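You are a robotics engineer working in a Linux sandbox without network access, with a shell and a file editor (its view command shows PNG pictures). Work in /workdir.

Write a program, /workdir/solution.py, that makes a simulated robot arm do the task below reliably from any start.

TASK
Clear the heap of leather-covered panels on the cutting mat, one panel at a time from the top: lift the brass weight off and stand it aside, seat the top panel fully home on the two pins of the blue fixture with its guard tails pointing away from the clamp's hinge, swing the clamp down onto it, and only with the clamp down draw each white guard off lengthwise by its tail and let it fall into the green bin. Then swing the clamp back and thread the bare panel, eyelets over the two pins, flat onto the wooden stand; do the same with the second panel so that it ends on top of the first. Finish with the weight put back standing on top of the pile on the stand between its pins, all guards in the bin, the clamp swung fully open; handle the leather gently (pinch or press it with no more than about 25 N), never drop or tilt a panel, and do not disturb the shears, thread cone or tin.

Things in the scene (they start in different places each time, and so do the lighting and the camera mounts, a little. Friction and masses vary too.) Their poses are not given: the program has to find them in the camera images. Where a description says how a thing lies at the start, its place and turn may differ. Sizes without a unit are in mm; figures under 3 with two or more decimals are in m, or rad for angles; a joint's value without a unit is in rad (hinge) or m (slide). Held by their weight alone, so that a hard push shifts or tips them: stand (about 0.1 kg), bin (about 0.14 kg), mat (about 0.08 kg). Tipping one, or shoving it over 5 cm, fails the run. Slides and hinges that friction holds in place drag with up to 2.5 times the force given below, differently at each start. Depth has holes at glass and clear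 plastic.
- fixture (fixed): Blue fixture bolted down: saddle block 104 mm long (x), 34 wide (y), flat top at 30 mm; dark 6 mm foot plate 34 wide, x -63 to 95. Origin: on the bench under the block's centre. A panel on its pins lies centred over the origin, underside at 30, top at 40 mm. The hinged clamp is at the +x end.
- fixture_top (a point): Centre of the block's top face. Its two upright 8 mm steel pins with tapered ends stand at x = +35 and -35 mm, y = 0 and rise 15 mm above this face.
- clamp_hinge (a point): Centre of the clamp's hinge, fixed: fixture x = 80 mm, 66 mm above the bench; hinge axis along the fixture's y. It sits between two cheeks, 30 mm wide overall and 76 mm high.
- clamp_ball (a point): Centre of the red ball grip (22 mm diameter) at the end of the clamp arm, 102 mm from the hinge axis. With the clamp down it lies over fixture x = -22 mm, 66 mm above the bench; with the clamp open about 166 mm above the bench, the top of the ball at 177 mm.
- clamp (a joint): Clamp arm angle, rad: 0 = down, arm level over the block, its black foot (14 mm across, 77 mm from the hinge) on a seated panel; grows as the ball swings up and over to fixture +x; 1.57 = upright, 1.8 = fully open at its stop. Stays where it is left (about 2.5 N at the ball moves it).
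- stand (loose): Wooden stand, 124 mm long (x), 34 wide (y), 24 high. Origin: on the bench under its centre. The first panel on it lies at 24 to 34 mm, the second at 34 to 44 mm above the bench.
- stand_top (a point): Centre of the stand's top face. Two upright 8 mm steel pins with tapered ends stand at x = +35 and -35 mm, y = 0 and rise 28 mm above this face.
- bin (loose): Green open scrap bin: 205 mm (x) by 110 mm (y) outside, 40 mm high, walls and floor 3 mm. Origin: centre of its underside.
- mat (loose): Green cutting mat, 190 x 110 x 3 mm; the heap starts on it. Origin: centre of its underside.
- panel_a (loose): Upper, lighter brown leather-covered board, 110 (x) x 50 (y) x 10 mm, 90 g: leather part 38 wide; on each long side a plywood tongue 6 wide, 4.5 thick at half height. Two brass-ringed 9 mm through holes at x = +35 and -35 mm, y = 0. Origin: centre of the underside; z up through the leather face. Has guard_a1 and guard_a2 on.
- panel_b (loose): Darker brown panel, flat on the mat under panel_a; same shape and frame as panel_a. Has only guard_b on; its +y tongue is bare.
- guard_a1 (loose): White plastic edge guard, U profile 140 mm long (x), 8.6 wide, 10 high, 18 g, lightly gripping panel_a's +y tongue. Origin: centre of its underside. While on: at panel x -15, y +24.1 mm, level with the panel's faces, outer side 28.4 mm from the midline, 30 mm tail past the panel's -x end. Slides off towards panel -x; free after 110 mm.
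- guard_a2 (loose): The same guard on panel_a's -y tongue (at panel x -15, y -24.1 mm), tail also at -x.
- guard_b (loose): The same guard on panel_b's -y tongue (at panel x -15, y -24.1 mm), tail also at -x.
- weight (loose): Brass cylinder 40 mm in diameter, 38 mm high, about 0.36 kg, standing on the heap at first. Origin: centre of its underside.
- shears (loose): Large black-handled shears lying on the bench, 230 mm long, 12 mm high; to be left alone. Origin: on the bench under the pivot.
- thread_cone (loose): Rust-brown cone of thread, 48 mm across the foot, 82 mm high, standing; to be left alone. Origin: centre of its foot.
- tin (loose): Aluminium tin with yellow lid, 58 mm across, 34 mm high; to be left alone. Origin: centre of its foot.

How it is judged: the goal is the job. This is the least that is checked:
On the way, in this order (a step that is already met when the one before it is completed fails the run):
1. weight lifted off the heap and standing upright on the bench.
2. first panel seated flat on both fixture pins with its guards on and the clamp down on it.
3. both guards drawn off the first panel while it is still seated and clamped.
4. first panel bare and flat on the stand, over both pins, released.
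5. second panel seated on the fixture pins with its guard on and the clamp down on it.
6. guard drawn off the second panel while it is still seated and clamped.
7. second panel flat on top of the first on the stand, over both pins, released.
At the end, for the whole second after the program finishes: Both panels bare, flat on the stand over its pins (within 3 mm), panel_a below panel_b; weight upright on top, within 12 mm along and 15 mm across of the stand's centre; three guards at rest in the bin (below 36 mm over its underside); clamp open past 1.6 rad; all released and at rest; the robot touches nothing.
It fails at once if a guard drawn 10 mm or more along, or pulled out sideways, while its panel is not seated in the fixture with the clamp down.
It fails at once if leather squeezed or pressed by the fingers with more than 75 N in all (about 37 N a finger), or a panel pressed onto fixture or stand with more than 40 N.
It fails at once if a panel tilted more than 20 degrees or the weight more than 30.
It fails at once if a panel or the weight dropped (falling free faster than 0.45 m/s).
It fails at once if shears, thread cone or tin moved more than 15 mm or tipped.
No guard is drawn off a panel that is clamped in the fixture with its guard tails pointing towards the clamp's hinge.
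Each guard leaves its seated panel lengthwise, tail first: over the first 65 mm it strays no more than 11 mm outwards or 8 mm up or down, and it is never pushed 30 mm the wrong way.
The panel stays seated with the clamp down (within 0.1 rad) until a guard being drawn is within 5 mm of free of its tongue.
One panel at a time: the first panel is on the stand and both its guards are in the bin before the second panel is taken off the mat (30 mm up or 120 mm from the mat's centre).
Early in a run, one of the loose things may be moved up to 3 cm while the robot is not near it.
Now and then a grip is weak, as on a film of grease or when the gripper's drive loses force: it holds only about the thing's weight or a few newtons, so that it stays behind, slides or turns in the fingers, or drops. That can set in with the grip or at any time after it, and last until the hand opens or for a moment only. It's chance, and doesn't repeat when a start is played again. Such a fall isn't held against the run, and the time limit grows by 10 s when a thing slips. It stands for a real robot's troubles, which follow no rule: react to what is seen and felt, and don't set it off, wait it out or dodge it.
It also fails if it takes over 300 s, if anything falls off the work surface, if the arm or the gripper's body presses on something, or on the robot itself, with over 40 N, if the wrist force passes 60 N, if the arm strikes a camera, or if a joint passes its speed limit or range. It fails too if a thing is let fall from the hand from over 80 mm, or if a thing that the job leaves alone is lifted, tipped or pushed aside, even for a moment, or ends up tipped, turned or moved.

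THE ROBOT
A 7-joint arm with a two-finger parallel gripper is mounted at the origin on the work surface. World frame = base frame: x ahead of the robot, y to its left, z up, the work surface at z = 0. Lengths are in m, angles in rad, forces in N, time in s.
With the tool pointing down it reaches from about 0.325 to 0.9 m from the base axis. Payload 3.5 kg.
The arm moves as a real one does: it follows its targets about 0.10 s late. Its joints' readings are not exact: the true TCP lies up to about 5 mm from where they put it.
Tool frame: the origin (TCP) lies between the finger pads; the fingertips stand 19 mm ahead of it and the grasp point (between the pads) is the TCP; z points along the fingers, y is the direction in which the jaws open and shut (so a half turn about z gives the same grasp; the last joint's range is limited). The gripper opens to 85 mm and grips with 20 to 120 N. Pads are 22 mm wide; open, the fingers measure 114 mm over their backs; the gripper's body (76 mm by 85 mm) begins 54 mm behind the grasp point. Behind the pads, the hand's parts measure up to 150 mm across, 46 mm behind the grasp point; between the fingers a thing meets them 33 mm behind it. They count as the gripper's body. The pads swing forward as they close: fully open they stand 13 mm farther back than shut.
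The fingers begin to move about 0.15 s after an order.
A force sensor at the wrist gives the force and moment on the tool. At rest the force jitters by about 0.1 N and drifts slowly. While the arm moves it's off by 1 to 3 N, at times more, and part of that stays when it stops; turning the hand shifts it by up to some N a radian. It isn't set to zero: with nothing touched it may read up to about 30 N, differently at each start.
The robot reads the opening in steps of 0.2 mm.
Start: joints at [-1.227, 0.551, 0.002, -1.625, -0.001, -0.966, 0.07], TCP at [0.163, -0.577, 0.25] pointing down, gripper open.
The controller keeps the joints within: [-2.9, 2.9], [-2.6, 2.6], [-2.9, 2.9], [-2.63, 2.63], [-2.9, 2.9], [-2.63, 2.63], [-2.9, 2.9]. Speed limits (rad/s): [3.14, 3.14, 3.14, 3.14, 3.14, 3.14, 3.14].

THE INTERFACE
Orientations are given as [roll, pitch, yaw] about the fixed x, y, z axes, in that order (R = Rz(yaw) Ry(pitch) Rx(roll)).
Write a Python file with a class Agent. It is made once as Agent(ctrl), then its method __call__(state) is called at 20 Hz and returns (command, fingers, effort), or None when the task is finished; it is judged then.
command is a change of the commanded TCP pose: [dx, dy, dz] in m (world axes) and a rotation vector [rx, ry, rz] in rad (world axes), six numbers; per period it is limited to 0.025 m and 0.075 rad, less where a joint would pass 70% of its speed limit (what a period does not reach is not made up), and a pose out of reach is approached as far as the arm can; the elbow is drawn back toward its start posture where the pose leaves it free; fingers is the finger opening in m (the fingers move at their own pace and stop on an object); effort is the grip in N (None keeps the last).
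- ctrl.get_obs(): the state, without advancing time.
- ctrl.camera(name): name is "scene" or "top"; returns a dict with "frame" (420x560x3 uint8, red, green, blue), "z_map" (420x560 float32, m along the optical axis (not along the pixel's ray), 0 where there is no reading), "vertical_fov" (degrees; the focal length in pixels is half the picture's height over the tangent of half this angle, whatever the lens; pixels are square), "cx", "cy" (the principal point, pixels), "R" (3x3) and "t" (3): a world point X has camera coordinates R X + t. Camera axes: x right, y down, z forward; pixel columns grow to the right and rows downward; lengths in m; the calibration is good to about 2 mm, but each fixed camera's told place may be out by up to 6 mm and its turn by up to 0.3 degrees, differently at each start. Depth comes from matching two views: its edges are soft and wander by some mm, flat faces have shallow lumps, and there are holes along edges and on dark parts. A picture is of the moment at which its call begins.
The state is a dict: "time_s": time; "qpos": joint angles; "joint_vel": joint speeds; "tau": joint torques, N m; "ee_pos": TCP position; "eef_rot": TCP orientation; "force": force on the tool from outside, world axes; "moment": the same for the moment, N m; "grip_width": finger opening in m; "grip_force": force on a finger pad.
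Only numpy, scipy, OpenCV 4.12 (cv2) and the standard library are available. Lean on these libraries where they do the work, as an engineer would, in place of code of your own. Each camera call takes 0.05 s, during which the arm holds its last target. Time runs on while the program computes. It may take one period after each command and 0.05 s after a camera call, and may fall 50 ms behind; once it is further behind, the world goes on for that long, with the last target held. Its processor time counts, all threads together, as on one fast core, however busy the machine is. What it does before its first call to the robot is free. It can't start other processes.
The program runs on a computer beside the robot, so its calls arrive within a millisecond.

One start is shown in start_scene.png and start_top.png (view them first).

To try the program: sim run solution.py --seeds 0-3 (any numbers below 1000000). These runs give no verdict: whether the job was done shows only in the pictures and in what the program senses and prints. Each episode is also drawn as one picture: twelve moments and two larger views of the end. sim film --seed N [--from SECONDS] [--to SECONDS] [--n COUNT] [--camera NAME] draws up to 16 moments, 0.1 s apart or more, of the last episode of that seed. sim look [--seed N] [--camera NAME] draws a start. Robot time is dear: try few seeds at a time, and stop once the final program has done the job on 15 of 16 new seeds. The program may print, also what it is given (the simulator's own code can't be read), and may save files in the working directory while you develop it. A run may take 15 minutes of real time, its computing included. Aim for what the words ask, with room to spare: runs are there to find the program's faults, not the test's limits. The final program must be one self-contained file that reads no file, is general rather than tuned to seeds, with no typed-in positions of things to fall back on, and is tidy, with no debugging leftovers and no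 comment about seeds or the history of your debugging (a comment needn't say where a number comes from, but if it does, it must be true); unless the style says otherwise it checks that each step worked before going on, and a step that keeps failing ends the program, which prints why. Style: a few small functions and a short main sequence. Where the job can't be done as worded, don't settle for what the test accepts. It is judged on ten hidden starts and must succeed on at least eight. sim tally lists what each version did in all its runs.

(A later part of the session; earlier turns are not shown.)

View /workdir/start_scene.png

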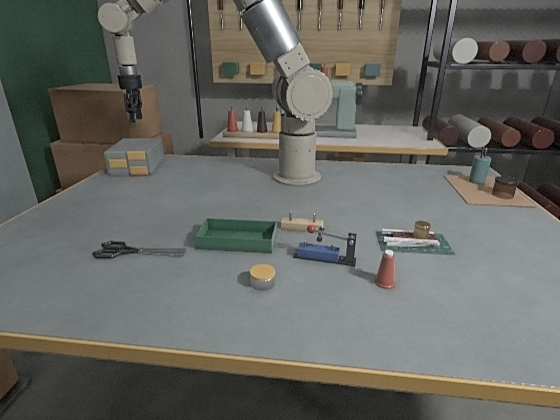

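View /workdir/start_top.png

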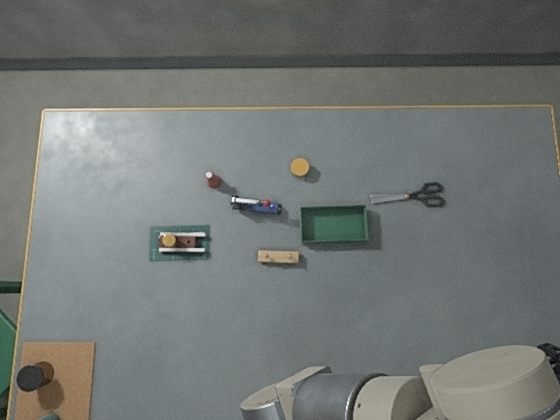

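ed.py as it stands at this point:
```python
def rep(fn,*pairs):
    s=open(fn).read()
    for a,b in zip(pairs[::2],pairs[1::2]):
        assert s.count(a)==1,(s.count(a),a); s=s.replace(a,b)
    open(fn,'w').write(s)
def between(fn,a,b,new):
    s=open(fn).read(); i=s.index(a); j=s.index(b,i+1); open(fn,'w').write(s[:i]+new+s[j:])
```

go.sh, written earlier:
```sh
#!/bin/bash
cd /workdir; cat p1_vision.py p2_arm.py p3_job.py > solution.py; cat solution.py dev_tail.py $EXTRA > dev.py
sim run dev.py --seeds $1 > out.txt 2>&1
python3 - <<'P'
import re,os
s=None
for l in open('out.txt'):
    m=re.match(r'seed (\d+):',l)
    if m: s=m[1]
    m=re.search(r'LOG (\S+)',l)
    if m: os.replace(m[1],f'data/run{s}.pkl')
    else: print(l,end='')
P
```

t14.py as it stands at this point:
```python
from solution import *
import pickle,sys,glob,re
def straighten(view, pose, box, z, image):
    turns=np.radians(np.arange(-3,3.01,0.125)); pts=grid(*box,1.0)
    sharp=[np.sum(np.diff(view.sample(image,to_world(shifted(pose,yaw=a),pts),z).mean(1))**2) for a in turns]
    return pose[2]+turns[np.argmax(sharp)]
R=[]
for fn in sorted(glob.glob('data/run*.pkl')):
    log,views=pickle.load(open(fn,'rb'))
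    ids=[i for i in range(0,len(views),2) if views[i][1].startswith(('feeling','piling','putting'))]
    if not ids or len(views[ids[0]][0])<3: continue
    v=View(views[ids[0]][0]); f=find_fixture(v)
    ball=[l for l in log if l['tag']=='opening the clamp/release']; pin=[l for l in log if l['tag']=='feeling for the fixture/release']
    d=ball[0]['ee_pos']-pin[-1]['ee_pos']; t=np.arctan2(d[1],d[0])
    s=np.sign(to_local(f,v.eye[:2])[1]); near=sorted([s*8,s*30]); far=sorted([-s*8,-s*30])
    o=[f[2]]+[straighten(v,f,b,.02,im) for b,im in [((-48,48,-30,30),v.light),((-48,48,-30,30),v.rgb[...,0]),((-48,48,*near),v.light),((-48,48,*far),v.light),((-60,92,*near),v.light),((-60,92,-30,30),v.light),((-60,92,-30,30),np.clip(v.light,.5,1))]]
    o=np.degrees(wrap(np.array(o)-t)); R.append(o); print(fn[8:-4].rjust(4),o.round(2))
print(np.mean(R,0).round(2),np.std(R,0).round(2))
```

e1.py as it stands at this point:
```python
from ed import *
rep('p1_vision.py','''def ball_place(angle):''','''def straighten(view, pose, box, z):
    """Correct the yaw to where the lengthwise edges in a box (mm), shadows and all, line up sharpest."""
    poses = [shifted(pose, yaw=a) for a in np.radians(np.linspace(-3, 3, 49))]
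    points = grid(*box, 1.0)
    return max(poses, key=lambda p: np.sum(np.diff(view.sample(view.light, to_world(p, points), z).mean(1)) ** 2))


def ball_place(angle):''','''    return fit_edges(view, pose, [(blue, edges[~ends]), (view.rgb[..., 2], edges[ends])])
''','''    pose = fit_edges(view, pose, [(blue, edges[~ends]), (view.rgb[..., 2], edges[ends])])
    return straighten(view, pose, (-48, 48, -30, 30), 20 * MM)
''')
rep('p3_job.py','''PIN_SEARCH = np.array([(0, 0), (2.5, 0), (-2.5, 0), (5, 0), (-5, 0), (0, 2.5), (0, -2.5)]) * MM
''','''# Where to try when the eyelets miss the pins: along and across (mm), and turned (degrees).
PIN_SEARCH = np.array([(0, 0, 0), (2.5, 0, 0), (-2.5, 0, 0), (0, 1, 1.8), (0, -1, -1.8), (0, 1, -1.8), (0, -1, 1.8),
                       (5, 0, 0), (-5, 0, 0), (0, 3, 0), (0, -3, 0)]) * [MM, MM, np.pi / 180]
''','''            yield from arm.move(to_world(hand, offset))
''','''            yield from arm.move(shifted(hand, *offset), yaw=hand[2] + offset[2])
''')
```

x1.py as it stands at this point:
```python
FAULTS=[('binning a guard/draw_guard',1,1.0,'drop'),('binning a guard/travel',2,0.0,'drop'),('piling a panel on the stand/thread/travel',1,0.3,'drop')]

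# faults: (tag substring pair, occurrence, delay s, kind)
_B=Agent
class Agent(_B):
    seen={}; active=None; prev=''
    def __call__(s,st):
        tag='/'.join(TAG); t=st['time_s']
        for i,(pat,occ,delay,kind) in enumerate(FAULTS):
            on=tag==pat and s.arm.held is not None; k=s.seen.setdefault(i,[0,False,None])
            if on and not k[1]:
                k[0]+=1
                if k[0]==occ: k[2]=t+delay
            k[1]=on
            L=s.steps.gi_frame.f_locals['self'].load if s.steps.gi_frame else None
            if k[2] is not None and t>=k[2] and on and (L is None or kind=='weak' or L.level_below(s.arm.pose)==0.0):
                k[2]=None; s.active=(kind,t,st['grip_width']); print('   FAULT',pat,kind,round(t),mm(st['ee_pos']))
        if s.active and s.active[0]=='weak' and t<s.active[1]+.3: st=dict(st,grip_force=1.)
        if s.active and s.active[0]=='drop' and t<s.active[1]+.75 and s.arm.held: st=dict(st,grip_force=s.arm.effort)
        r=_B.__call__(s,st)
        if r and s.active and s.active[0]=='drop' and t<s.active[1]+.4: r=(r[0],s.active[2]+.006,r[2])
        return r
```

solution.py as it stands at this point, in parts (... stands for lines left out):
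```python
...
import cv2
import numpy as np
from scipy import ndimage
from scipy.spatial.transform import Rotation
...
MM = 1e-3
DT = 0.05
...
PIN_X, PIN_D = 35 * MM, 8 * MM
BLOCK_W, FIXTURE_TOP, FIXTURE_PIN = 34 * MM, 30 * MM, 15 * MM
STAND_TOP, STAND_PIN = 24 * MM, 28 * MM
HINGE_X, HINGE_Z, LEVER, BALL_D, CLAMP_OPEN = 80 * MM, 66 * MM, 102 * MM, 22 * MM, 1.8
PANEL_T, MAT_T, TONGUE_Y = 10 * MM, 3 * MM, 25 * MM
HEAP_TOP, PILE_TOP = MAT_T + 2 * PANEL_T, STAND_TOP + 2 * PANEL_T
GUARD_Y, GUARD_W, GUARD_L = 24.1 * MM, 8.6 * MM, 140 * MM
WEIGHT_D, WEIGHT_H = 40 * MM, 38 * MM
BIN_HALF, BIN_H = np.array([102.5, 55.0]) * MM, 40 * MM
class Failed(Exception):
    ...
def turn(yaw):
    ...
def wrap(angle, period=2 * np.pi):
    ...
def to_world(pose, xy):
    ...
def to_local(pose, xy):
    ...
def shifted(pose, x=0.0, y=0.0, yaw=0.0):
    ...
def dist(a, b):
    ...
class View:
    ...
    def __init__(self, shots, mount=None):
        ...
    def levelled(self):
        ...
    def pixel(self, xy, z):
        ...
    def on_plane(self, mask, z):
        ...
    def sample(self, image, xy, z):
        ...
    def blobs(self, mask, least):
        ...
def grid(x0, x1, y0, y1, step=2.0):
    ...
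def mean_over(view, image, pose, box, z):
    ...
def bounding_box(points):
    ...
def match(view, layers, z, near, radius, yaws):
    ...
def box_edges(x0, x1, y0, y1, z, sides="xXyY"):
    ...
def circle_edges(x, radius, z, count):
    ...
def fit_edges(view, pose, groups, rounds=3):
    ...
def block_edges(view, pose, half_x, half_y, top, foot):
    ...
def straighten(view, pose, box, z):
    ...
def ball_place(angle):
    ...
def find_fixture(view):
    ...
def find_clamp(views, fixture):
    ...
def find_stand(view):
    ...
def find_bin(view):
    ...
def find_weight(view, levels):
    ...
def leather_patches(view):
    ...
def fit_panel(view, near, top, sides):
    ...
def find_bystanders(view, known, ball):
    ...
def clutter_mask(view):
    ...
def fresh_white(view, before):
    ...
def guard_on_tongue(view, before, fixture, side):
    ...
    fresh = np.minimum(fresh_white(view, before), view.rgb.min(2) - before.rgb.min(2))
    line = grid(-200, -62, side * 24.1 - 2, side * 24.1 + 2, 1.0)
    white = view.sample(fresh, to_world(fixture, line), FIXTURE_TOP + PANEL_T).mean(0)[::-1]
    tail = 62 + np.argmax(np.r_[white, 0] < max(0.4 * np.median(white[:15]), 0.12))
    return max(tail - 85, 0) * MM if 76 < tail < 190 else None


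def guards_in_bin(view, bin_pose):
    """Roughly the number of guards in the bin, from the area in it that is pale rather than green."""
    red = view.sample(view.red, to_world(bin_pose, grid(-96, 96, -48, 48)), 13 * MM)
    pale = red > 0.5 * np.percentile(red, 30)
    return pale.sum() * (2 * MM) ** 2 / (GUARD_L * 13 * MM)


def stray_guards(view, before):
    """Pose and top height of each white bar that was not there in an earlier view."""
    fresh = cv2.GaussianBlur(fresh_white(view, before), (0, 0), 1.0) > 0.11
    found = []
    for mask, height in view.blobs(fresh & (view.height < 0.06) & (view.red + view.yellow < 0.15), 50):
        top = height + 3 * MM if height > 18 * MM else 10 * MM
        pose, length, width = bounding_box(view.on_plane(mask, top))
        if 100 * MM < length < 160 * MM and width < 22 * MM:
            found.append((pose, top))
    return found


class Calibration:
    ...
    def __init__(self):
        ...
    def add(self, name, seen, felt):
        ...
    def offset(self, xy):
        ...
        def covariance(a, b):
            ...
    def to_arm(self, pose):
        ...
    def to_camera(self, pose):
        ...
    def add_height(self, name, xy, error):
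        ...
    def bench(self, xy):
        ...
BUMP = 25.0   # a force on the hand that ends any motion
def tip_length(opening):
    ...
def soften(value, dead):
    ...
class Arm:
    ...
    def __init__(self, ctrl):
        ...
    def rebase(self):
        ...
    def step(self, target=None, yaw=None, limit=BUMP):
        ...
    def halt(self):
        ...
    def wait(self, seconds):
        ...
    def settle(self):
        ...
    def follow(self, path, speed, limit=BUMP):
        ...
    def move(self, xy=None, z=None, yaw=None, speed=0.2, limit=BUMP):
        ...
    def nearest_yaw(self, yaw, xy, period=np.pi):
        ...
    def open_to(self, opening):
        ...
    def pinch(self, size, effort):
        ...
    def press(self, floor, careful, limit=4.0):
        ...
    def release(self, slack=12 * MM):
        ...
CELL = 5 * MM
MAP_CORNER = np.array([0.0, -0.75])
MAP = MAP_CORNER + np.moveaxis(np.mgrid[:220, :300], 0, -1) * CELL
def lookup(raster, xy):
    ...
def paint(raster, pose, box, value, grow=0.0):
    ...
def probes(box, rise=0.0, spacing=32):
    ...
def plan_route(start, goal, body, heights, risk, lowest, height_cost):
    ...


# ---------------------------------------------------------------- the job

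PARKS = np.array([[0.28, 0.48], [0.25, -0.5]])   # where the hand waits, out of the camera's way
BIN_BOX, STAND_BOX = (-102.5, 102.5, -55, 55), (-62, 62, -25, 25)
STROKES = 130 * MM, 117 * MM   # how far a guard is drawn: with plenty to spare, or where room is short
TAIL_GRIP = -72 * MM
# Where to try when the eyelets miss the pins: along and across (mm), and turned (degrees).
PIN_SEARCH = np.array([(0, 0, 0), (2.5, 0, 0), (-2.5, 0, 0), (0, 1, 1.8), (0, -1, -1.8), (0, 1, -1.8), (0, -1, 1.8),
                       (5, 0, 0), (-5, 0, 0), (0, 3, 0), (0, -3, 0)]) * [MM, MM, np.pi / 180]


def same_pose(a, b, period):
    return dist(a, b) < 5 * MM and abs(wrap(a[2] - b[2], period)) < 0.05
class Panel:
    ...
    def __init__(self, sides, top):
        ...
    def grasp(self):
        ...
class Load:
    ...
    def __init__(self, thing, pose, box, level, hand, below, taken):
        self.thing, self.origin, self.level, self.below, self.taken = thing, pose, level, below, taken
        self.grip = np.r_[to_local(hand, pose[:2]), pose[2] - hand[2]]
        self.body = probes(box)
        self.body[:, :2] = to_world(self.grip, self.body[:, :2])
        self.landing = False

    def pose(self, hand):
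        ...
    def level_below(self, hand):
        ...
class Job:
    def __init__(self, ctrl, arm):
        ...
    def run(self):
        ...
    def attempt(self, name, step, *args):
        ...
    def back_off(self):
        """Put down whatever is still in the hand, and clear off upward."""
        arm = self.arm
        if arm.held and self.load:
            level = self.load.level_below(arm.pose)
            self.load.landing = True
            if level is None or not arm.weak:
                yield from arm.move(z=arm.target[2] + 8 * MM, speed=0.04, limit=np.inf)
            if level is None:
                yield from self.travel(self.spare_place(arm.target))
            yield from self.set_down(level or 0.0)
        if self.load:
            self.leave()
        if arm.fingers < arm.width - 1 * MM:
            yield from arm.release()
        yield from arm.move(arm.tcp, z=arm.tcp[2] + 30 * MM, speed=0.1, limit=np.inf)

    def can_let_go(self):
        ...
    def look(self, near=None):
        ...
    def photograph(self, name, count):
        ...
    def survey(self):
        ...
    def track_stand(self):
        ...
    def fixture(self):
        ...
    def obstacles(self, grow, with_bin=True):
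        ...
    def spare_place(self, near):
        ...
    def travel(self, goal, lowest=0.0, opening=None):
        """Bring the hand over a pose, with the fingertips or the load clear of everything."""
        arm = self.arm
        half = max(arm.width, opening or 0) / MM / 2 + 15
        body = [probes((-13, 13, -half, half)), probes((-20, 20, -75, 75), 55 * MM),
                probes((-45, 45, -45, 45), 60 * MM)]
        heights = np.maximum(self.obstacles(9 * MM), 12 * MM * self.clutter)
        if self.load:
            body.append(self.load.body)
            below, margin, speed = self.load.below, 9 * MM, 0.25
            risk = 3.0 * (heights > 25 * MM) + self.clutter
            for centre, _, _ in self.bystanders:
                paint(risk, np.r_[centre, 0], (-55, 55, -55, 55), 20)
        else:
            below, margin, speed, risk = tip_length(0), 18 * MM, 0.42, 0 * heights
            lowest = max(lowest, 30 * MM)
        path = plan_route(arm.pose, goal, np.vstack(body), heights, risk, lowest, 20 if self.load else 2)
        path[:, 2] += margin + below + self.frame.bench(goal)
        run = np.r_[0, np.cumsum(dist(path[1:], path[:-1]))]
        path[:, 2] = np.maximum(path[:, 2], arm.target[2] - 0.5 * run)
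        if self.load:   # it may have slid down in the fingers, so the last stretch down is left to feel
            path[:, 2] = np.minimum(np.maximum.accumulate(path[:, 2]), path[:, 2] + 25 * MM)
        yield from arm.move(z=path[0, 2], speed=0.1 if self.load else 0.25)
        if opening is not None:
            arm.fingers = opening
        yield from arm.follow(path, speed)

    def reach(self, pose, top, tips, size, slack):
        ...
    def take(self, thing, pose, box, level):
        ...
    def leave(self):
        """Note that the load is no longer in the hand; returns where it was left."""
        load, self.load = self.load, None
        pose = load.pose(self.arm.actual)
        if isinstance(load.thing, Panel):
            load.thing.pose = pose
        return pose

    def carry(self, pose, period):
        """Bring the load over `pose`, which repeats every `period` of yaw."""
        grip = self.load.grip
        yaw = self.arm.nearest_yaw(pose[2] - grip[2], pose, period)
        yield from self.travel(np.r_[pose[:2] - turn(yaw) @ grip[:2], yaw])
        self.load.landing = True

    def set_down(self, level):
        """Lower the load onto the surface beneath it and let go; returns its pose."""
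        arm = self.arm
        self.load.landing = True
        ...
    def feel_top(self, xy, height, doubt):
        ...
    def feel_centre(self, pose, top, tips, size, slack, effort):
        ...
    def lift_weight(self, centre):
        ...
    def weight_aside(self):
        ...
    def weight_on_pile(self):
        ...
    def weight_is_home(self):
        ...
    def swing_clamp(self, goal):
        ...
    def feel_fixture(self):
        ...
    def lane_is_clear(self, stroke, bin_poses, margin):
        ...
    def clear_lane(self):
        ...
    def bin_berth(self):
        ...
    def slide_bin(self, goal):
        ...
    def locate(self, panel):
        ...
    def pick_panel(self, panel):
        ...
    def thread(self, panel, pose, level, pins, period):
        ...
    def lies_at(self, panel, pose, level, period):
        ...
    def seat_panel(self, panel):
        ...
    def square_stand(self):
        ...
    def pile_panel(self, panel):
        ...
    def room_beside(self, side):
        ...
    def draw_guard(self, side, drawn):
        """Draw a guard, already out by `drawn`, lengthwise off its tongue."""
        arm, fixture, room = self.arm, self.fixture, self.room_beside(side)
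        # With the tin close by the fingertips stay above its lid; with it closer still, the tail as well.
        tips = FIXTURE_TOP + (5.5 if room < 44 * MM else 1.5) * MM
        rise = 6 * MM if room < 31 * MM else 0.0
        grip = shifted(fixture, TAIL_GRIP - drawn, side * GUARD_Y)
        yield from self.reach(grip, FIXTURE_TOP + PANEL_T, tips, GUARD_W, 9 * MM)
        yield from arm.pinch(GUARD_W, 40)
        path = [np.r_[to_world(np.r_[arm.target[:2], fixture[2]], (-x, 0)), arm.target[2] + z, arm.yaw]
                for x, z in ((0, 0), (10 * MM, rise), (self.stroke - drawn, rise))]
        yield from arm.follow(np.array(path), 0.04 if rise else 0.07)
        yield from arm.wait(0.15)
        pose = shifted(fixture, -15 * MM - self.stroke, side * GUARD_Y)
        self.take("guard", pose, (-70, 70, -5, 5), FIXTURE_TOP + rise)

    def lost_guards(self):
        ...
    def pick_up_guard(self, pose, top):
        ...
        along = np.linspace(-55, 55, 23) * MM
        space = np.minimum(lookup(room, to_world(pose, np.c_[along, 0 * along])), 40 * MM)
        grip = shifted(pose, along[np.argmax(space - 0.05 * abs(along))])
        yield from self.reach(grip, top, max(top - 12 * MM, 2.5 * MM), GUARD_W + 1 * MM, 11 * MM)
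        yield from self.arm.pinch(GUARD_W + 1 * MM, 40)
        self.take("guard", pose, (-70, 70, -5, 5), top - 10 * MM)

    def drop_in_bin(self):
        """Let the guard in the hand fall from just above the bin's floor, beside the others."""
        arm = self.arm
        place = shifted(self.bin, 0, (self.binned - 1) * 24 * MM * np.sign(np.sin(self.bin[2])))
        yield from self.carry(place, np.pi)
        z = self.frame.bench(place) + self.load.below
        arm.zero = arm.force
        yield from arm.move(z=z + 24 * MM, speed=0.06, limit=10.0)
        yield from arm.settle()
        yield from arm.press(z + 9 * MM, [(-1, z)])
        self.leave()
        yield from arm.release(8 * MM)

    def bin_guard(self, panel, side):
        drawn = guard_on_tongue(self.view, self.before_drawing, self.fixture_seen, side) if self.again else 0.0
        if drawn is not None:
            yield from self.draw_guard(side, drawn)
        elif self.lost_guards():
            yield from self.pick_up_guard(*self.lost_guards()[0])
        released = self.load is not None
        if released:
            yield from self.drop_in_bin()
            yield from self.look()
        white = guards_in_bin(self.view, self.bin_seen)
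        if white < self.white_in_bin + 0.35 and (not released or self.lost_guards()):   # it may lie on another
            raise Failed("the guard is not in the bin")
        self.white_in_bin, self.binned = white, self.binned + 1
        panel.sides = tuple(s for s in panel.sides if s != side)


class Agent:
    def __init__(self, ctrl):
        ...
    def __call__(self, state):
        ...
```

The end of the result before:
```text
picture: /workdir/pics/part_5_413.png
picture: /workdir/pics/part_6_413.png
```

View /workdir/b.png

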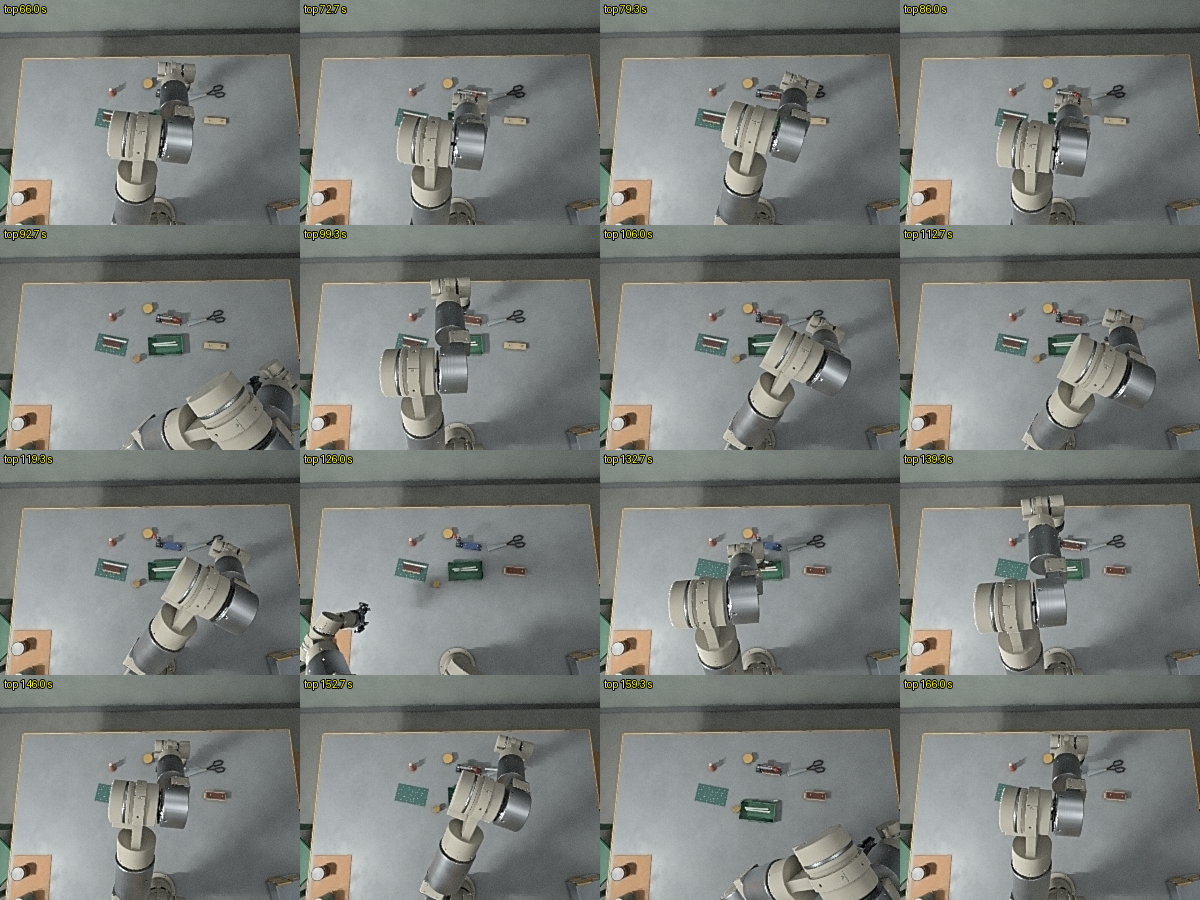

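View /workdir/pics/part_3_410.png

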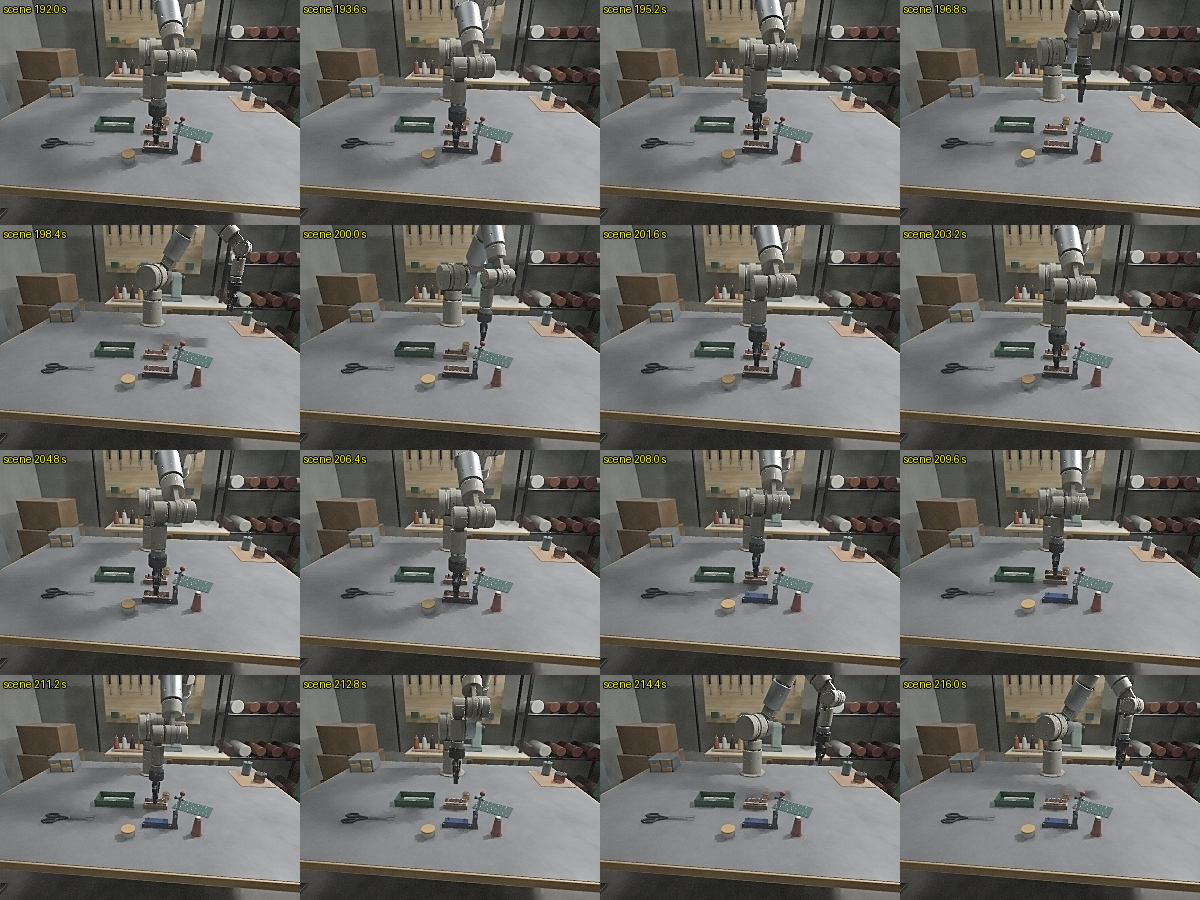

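```bash
cd /workdir && rm -f z*.png; for r in "151.6 152.8" "153.2 154.4" "154.8 157"; do set -- $r; sim film --seed 413 --from $1 --to $2 --n 4 --camera scene; cp $(ls -t pics/part_* | head -1) z$1.png; done; python3 - <<'E'
import cv2,glob,numpy as np
r=[]
for f in sorted(glob.glob('z1*.png')):
    im=cv2.imread(f); print(im.shape); h,w=450,600
    for y in range(0,im.shape[0],h):
        for x in range(0,im.shape[1],w):
            t=im[y:y+h,x:x+w]; c=cv2.resize(t[190:330,170:370],None,fx=2.4,fy=2.4,interpolation=cv2.INTER_CUBIC); c[:16,:110]=t[:16,:110]; r.append(c)
cv2.imwrite('a.png',np.vstack([np.hstack(r[i:i+3]) for i in range(0,12,3)]))
E
```

View /workdir/a.png

```text
picture: /workdir/pics/part_7_413.png
picture: /workdir/pics/part_8_413.png
picture: /workdir/pics/part_9_413.png
(900, 1200, 3)
(900, 1200, 3)
(900, 1200, 3)
```

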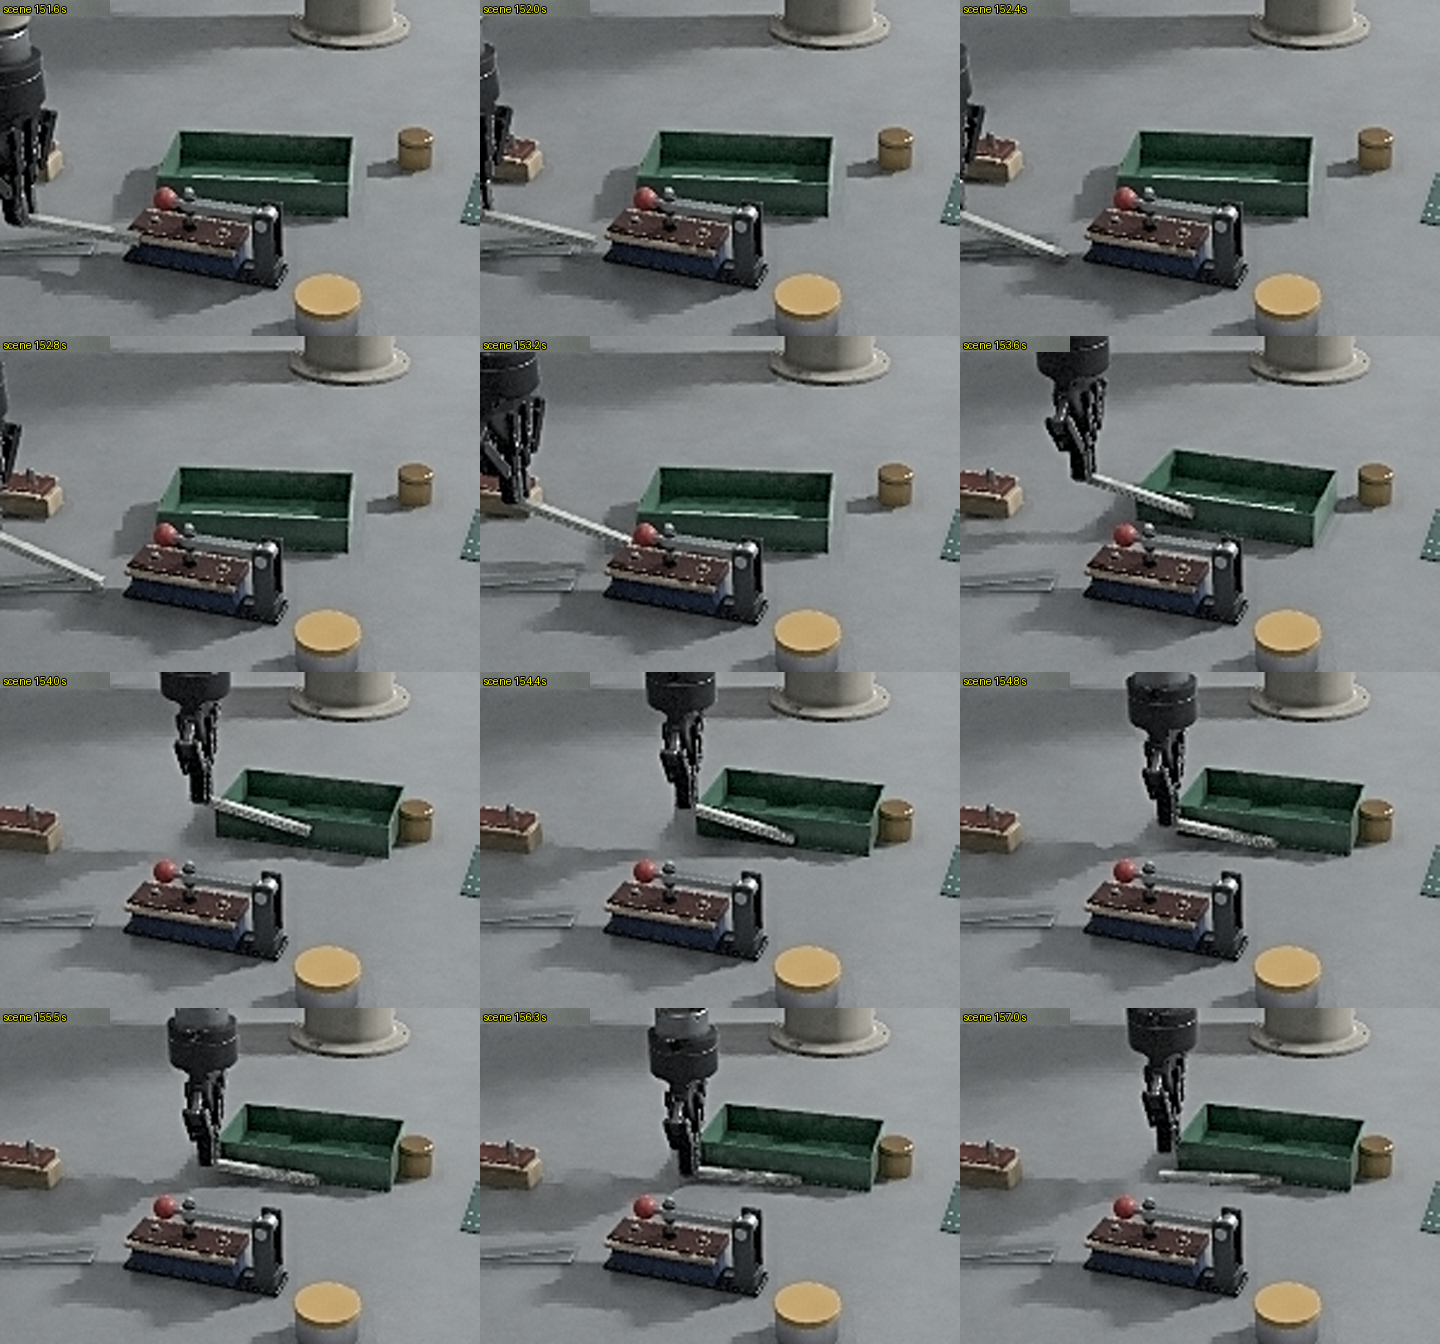

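```bash
cd /workdir && cat > t16.py <<'E'
from solution import *
import pickle,glob
im=[]
for fn in sorted(glob.glob('data/run*.pkl')):
    log,views=pickle.load(open(fn,'rb')); o=[]
    for i,(s,t) in enumerate(views[::2]):
        if i>=3:
            v=View(s); B=find_bin(v); o.append(t[0]+'%.2f'%guards_in_bin(v,B)); last=v,B
    if o:
        print(fn[8:-4].rjust(4),*o); v,B=last
        p=np.clip(v.sample(v.rgb*130,to_world(B,grid(-110,110,-62,62,.8)),.013),0,255).astype(np.uint8)[...,::-1].copy(); cv2.putText(p,fn[8:-4],(2,14),0,.5,(0,255,255)); im.append(p)
im+=[0*im[0]]*(-len(im)%5)
cv2.imwrite('a.png',np.vstack([np.hstack(im[i:i+5]) for i in range(0,len(im),5)]))
E
python3 t16.py
```

View /workdir/a.png

```text
   0 f0.13 b1.32 b2.22 p2.20 b3.62 p3.62 p3.60
   1 f0.04 b1.09 b2.36 p2.36 p2.37 p2.35 p2.35 b3.14 p3.16 p3.15 p3.14 p3.14 p3.16 p3.16
 110 f0.01 b1.19 b1.89 p1.92 b2.79 b2.80 b2.81 b2.78 b2.78 b2.80
 118 s0.18 f0.18 m0.18 m0.18 m0.20 m0.20 m0.20
 124 f0.04 b0.04 b0.02 b0.04 b0.03 b0.03
  14 f0.08 m0.04 b0.04 b1.18 b1.20 b1.91 p1.90 b2.96 p2.99 p2.98
 181 f0.17 c0.16 b1.33 b1.35 b1.33 b2.67 p2.68 b3.58 p3.59 p3.64
   2 f0.14 b1.25 b2.07 p2.11 p2.12 p2.11 p2.11 p2.11 p2.12 p2.12 p2.12 b3.05 p3.16 p3.16
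   3 f0.00 b1.12 b2.34 p2.30 b3.21 p3.22 p3.22
  30 f0.04 m0.31 s0.25 b1.25 b2.37 p2.44 b3.18 p3.23 p3.24
 300 f0.06 b1.87 b3.11 p2.47 b3.71 p3.71 p3.22 p3.82
 301 f0.02 b1.05 b2.13 p2.14 b3.18 p3.22 p3.17
 302 f0.06 b1.09 b2.13 p2.13 b3.15 p3.09 p3.04
 303 f0.00 m0.00 b0.84 b1.75 p1.80 b2.52 p2.69 p2.55
 304 f0.36 b1.07 b2.25 p2.25 b3.18 p3.18 p3.21
 305 f0.04 b0.04 b0.04 b0.04 b0.04 b1.08 b1.06 b1.08 b1.09 b2.18 p2.23 b3.24 p3.31 p3.26
  32 f0.27 m0.03 b1.16 b1.88 p2.11 b2.86 p3.25 p2.85
  41 s0.00 f0.01 s0.01 c0.01 b1.09 b1.89 p1.89 p1.89 p1.89 p1.90 p1.90
   6 f0.00 b0.00 b0.00 b0.00 b0.00 b0.00
  70 f0.03 m0.03 m0.04 m0.03 m0.03 m0.03
```

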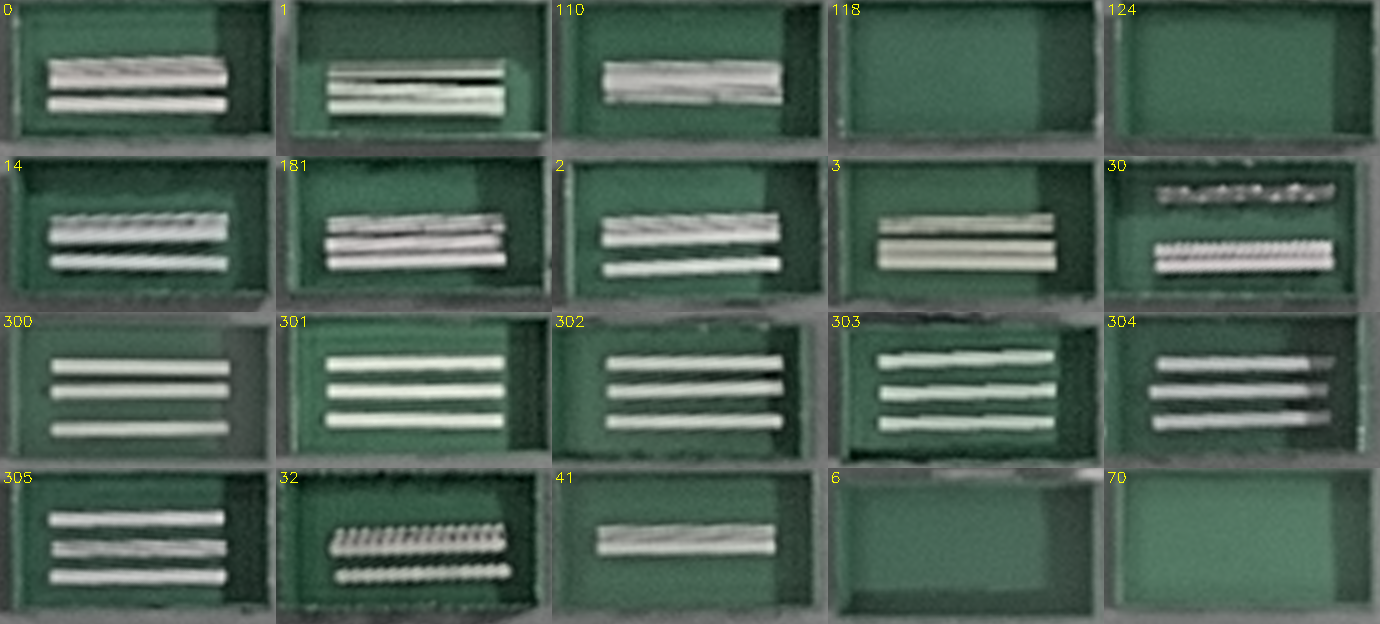

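```bash
cd /workdir && cat > t16.py <<'E'
from solution import *
import pickle,glob
def gib(view, bin_pose):
    floor = to_world(bin_pose, grid(-94, 94, -46, 46))
    red, grey = (view.sample(image, floor, 13 * MM) for image in (view.red, view.rgb.min(2)))
    bright = grey > 1.3 * cv2.morphologyEx(cv2.blur(grey, (3, 3)), cv2.MORPH_OPEN, np.ones((25, 25)))
    return np.sum(bright & (red > 0.5 * np.percentile(red, 30))) * (2 * MM) ** 2 / (GUARD_L * 13 * MM)
for fn in sorted(glob.glob('data/run*.pkl')):
    log,views=pickle.load(open(fn,'rb')); o=[]
    for i,(s,t) in enumerate(views[::2]):
        if i>=3:
            v=View(s); B=find_bin(v); o.append(t[0]+'%.2f'%gib(v,B))
    print(fn[8:-4].rjust(4),*o)
E
python3 t16.py
```

```text
   0 f0.02 b1.22 b2.10 p2.10 b3.31 p3.31 p3.27
   1 f0.01 b1.06 b2.21 p2.20 p2.20 p2.21 p2.19 b3.07 p3.09 p3.08 p3.07 p3.07 p3.09 p3.08
 110 f0.00 b1.19 b1.88 p1.90 b2.78 b2.78 b2.78 b2.77 b2.78 b2.80
 118 s0.05 f0.05 m0.05 m0.05 m0.06 m0.05 m0.06
 124 f0.01 b0.02 b0.00 b0.01 b0.00 b0.00
  14 f0.03 m0.01 b0.00 b1.17 b1.18 b1.88 p1.88 b2.94 p2.97 p2.96
 181 f0.06 c0.07 b1.27 b1.26 b1.26 b2.44 p2.41 b3.46 p3.44 p3.47
   2 f0.03 b1.14 b1.96 p2.00 p2.01 p2.00 p2.00 p2.00 p2.01 p2.01 p2.01 b2.94 p3.04 p3.04
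   3 f0.00 b1.12 b2.27 p2.24 b3.09 p3.01 p3.08
  30 f0.01 m0.19 s0.14 b1.13 b2.25 p2.33 b3.05 p3.11 p3.11
 300 f0.00 b1.02 b2.02 p2.12 b2.96 p2.95 p3.12 p3.04
 301 f0.00 b1.03 b2.09 p2.09 b3.16 p3.18 p3.13
 302 f0.01 b0.99 b2.00 p2.07 b3.02 p3.05 p2.96
 303 f0.00 m0.00 b0.84 b1.74 p1.81 b2.52 p2.69 p2.55
 304 f0.23 b1.00 b2.14 p2.14 b3.11 p3.11 p3.14
 305 f0.00 b0.00 b0.00 b0.00 b0.00 b1.05 b1.04 b1.05 b1.05 b2.14 p2.19 b3.20 p3.28 p3.23
  32 f0.03 m0.00 b1.14 b1.85 p1.97 b2.81 p3.05 p2.79
  41 s0.00 f0.00 s0.00 c0.00 b1.09 b1.89 p1.89 p1.89 p1.89 p1.89 p1.90
   6 f0.00 b0.00 b0.00 b0.00 b0.00 b0.00
  70 f0.00 m0.00 m0.01 m0.00 m0.00 m0.00
```

```bash
cd /workdir && cmp <(cat p1_vision.py p2_arm.py p3_job.py) solution.py && cp solution.py v21.py && cat > e3.py <<'E'
from ed import *
between('p1_vision.py','def guards_in_bin(','def stray_guards(','''def guards_in_bin(view, bin_pose):
    """Roughly the number of guards in the bin, from the area in it that is bright and not green."""
    floor = to_world(bin_pose, grid(-94, 94, -46, 46))
    red, grey = (view.sample(image, floor, 13 * MM) for image in (view.red, view.rgb.min(2)))
    bright = grey > 1.3 * cv2.morphologyEx(cv2.blur(grey, (3, 3)), cv2.MORPH_OPEN, np.ones((25, 25)))
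    return np.sum(bright & (red > 0.5 * np.percentile(red, 30))) * (2 * MM) ** 2 / (GUARD_L * 13 * MM)


''')
rep('p3_job.py',
'''TAIL_GRIP = -72 * MM
''','''TAIL_GRIP, GUARD_X = -72 * MM, -15 * MM   # along the panel: where a guard is gripped, and its middle
STAYS_ON = 75 * MM   # a guard drawn no farther than this can be let go of
''',
'''        self.landing = False

''','''        # A guard may swivel in a weak grip and hang down, so it is carried high and without stopping.
        self.hang = np.hypot(*self.grip[:2]) + GUARD_L / 2 if thing == "guard" else 0.0
        self.landing = thing == "guard"

''',
'''below, margin, speed = self.load.below, 9 * MM, 0.25''','''below, margin, speed = self.load.below + self.load.hang, 9 * MM, 0.25''',
'''        yield from arm.move(z=path[0, 2], speed=0.1 if self.load else 0.25)''',
'''        yield from arm.move(z=path[0, 2], speed=0.1 if self.load and not self.load.hang else 0.25)''',
'''    def carry(self, pose, period):
        """Bring the load over `pose`, which repeats every `period` of yaw."""
        grip = self.load.grip
        yaw = self.arm.nearest_yaw(pose[2] - grip[2], pose, period)
        yield from self.travel(np.r_[pose[:2] - turn(yaw) @ grip[:2], yaw])
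''','''    def hand_for(self, pose, period):
        """The hand's pose that has the load at `pose`, which repeats every `period` of yaw."""
        grip = self.load.grip
        yaw = self.arm.nearest_yaw(pose[2] - grip[2], pose, period)
        return np.r_[pose[:2] - turn(yaw) @ grip[:2], yaw]

    def carry(self, pose, period):
        yield from self.travel(self.hand_for(pose, period))
''',
'''        path = [np.r_[to_world(np.r_[arm.target[:2], fixture[2]], (-x, 0)), arm.target[2] + z, arm.yaw]
                for x, z in ((0, 0), (10 * MM, rise), (self.stroke - drawn, rise))]
        yield from arm.follow(np.array(path), 0.04 if rise else 0.07)
        yield from arm.wait(0.15)
        pose = shifted(fixture, -15 * MM - self.stroke, side * GUARD_Y)
        self.take("guard", pose, (-70, 70, -5, 5), FIXTURE_TOP + rise)
''','''        start, speed = np.r_[arm.target[:2], fixture[2]], 0.04 if rise else 0.07
        steps = (0, 0), (5 * MM, rise / 2), (10 * MM, rise), (max(STAYS_ON - drawn, 10 * MM), rise)
        path = [np.r_[to_world(start, (-x, 0)), arm.target[2] + z, arm.yaw] for x, z in steps]
        yield from arm.follow(np.array(path), speed)
        pose = shifted(np.r_[arm.tcp[:2], fixture[2]], GUARD_X - TAIL_GRIP)
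        self.take("guard", pose, (-70, 70, -5, 5), FIXTURE_TOP + rise)
        yield from arm.move(to_world(start, (drawn - self.stroke, 0)), speed=speed)
        yield from arm.wait(0.15)
''',
'''(5 * MM, rise / 2), ''','')
between('p3_job.py','    def drop_in_bin(','    def bin_guard(','''    def drop_in_bin(self):
        """Let the guard in the hand fall from just above the bin's floor, beside the others.

        The hand comes down in an arc about the bin's middle, which lays a hanging guard flat.
        """
        arm, load = self.arm, self.load
        place = shifted(self.bin, 0, (self.binned - 1) * 24 * MM * np.sign(np.sin(self.bin[2])))
        hand = self.hand_for(place, np.pi)
        arm.effort = 20
        yield from self.travel(np.r_[place[:2], hand[2]])
        z = self.frame.bench(place) + load.below
        back = np.outer(np.linspace(0, 1.2, 6), hand[:2] - place[:2])
        arc = np.c_[place[:2] + back, z + 5 * MM + np.sqrt(load.hang ** 2 - (back ** 2).sum(1))]
        path = np.vstack([arm.target, arc, np.r_[arc[-1, :2], z + 24 * MM]])
        arm.zero = arm.force
        yield from arm.follow(np.c_[path, np.full(len(path), arm.yaw)], 0.1, limit=10.0)
        yield from arm.settle()
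        yield from arm.press(z + 9 * MM, [(-1, z)])
        self.leave()
        yield from arm.release(8 * MM)

''')
rep('p3_job.py','''        released = self.load is not None
        if released:
''','''        if self.load:
''','''        if white < self.white_in_bin + 0.35 and (not released or self.lost_guards()):   # it may lie on another
''','''        if white < self.white_in_bin + 0.45:
''')
E
python3 e3.py; cat p1_vision.py p2_arm.py p3_job.py > solution.py; python3 -m pyflakes solution.py; diff v21.py solution.py
cat > x2.py <<'E'

# let each guard swivel: fingers eased to the guard's width for a moment (or until release) during the carry
_B=Agent
class Agent(_B):
    n=0; prev=False; t0=None
    def __call__(s,st):
        t=st['time_s']; on='/'.join(TAG)=='binning a guard/travel' and s.arm.held is not None
        if on and not s.prev: s.n+=1; s.t0=t+0.7; print('   SWIVEL',s.n,round(s.t0,1))
        s.prev=on
        dur,gap={1:(.15,.0087),2:(1.0,.00855),3:(.25,.0087)}.get(s.n,(0,0))
        act=s.t0 is not None and s.t0<=t<s.t0+dur and s.arm.held
        r=_B.__call__(s,st)
        return (r[0],gap,r[2]) if r and act else r
E
EXTRA=x2.py ./go.sh 413 | grep -v ' cal '
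```

```text
371,374c371,375
<     """Roughly the number of guards in the bin, from the area in it that is pale rather than green."""
<     red = view.sample(view.red, to_world(bin_pose, grid(-96, 96, -48, 48)), 13 * MM)
<     pale = red > 0.5 * np.percentile(red, 30)
<     return pale.sum() * (2 * MM) ** 2 / (GUARD_L * 13 * MM)
---
>     """Roughly the number of guards in the bin, from the area in it that is bright and not green."""
>     floor = to_world(bin_pose, grid(-94, 94, -46, 46))
>     red, grey = (view.sample(image, floor, 13 * MM) for image in (view.red, view.rgb.min(2)))
>     bright = grey > 1.3 * cv2.morphologyEx(cv2.blur(grey, (3, 3)), cv2.MORPH_OPEN, np.ones((25, 25)))
>     return np.sum(bright & (red > 0.5 * np.percentile(red, 30))) * (2 * MM) ** 2 / (GUARD_L * 13 * MM)
649c650,651
< TAIL_GRIP = -72 * MM
---
> TAIL_GRIP, GUARD_X = -72 * MM, -15 * MM   # along the panel: where a guard is gripped, and its middle
> STAYS_ON = 75 * MM   # a guard drawn no farther than this can be let go of
681c683,685
<         self.landing = False
---
>         # A guard may swivel in a weak grip and hang down, so it is carried high and without stopping.
>         self.hang = np.hypot(*self.grip[:2]) + GUARD_L / 2 if thing == "guard" else 0.0
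>         self.landing = thing == "guard"
861c865
<             below, margin, speed = self.load.below, 9 * MM, 0.25
---
>             below, margin, speed = self.load.below + self.load.hang, 9 * MM, 0.25
874c878
<         yield from arm.move(z=path[0, 2], speed=0.1 if self.load else 0.25)
---
>         yield from arm.move(z=path[0, 2], speed=0.1 if self.load and not self.load.hang else 0.25)
907,908c911,912
<     def carry(self, pose, period):
<         """Bring the load over `pose`, which repeats every `period` of yaw."""
---
>     def hand_for(self, pose, period):
>         """The hand's pose that has the load at `pose`, which repeats every `period` of yaw."""
911c915,918
<         yield from self.travel(np.r_[pose[:2] - turn(yaw) @ grip[:2], yaw])
---
>         return np.r_[pose[:2] - turn(yaw) @ grip[:2], yaw]
> 
>     def carry(self, pose, period):
>         yield from self.travel(self.hand_for(pose, period))
1213,1217c1220,1224
<         path = [np.r_[to_world(np.r_[arm.target[:2], fixture[2]], (-x, 0)), arm.target[2] + z, arm.yaw]
<                 for x, z in ((0, 0), (10 * MM, rise), (self.stroke - drawn, rise))]
<         yield from arm.follow(np.array(path), 0.04 if rise else 0.07)
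<         yield from arm.wait(0.15)
<         pose = shifted(fixture, -15 * MM - self.stroke, side * GUARD_Y)
---
>         start, speed = np.r_[arm.target[:2], fixture[2]], 0.04 if rise else 0.07
>         steps = (0, 0), (10 * MM, rise), (max(STAYS_ON - drawn, 10 * MM), rise)
>         path = [np.r_[to_world(start, (-x, 0)), arm.target[2] + z, arm.yaw] for x, z in steps]
>         yield from arm.follow(np.array(path), speed)
>         pose = shifted(np.r_[arm.tcp[:2], fixture[2]], GUARD_X - TAIL_GRIP)
1218a1226,1227
>         yield from arm.move(to_world(start, (drawn - self.stroke, 0)), speed=speed)
>         yield from arm.wait(0.15)
1244,1245c1253,1257
<         """Let the guard in the hand fall from just above the bin's floor, beside the others."""
<         arm = self.arm
---
>         """Let the guard in the hand fall from just above the bin's floor, beside the others.
> 
>         The hand comes down in an arc about the bin's middle, which lays a hanging guard flat.
>         """
>         arm, load = self.arm, self.load
1247,1248c1259,1265
<         yield from self.carry(place, np.pi)
<         z = self.frame.bench(place) + self.load.below
---
>         hand = self.hand_for(place, np.pi)
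>         arm.effort = 20
>         yield from self.travel(np.r_[place[:2], hand[2]])
>         z = self.frame.bench(place) + load.below
>         back = np.outer(np.linspace(0, 1.2, 6), hand[:2] - place[:2])
>         arc = np.c_[place[:2] + back, z + 5 * MM + np.sqrt(load.hang ** 2 - (back ** 2).sum(1))]
>         path = np.vstack([arm.target, arc, np.r_[arc[-1, :2], z + 24 * MM]])
1250c1267
<         yield from arm.move(z=z + 24 * MM, speed=0.06, limit=10.0)
---
>         yield from arm.follow(np.c_[path, np.full(len(path), arm.yaw)], 0.1, limit=10.0)
1262,1263c1279
<         released = self.load is not None
<         if released:
---
>         if self.load:
1267c1283
<         if white < self.white_in_bin + 0.35 and (not released or self.lost_guards()):   # it may lie on another
---
>         if white < self.white_in_bin + 0.45:
seed 413: ran (222.55 s, 1.9 s of it while the program computed)
  peaks (forces smoothed over 0.04 s; joint_speed as a share of its limit): {'wrist_N': 13.71, 'joint_speed': 0.46}
  printed:
    0-25 standing the weight aside
    25-33 opening the clamp
    33-45 feeling for the fixture
    45-45 making room to draw the guards
       thread off [-0.4, -0.1] dz 0.3 tries 1
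    45-56 seating a panel
    56-65 closing the clamp
       SWIVEL 1 71.5
    72 s, binning a guard: it slipped out of the fingers
       SWIVEL 2 79.5
    65-88 binning a guard
       SWIVEL 3 95.1
    96 s, binning a guard: it slipped out of the fingers
       SWIVEL 4 103.7
    88-113 binning a guard
    113-122 opening the clamp
       thread off [0.1, -0.0] dz -0.2 tries 1
    122-147 piling a panel on the stand
       thread off [-0.0, -0.0] dz -0.0 tries 1
    147-158 seating a panel
    158-168 closing the clamp
       SWIVEL 5 173.8
    168-184 binning a guard
    184-193 opening the clamp
       thread off [0.0, -0.0] dz -0.1 tries 1
    193-208 piling a panel on the stand
    208-221 putting the weight on the pile
    The job is done.
seed 413 drawn, picture: /workdir/pics/film_70_413.png
1 run
```

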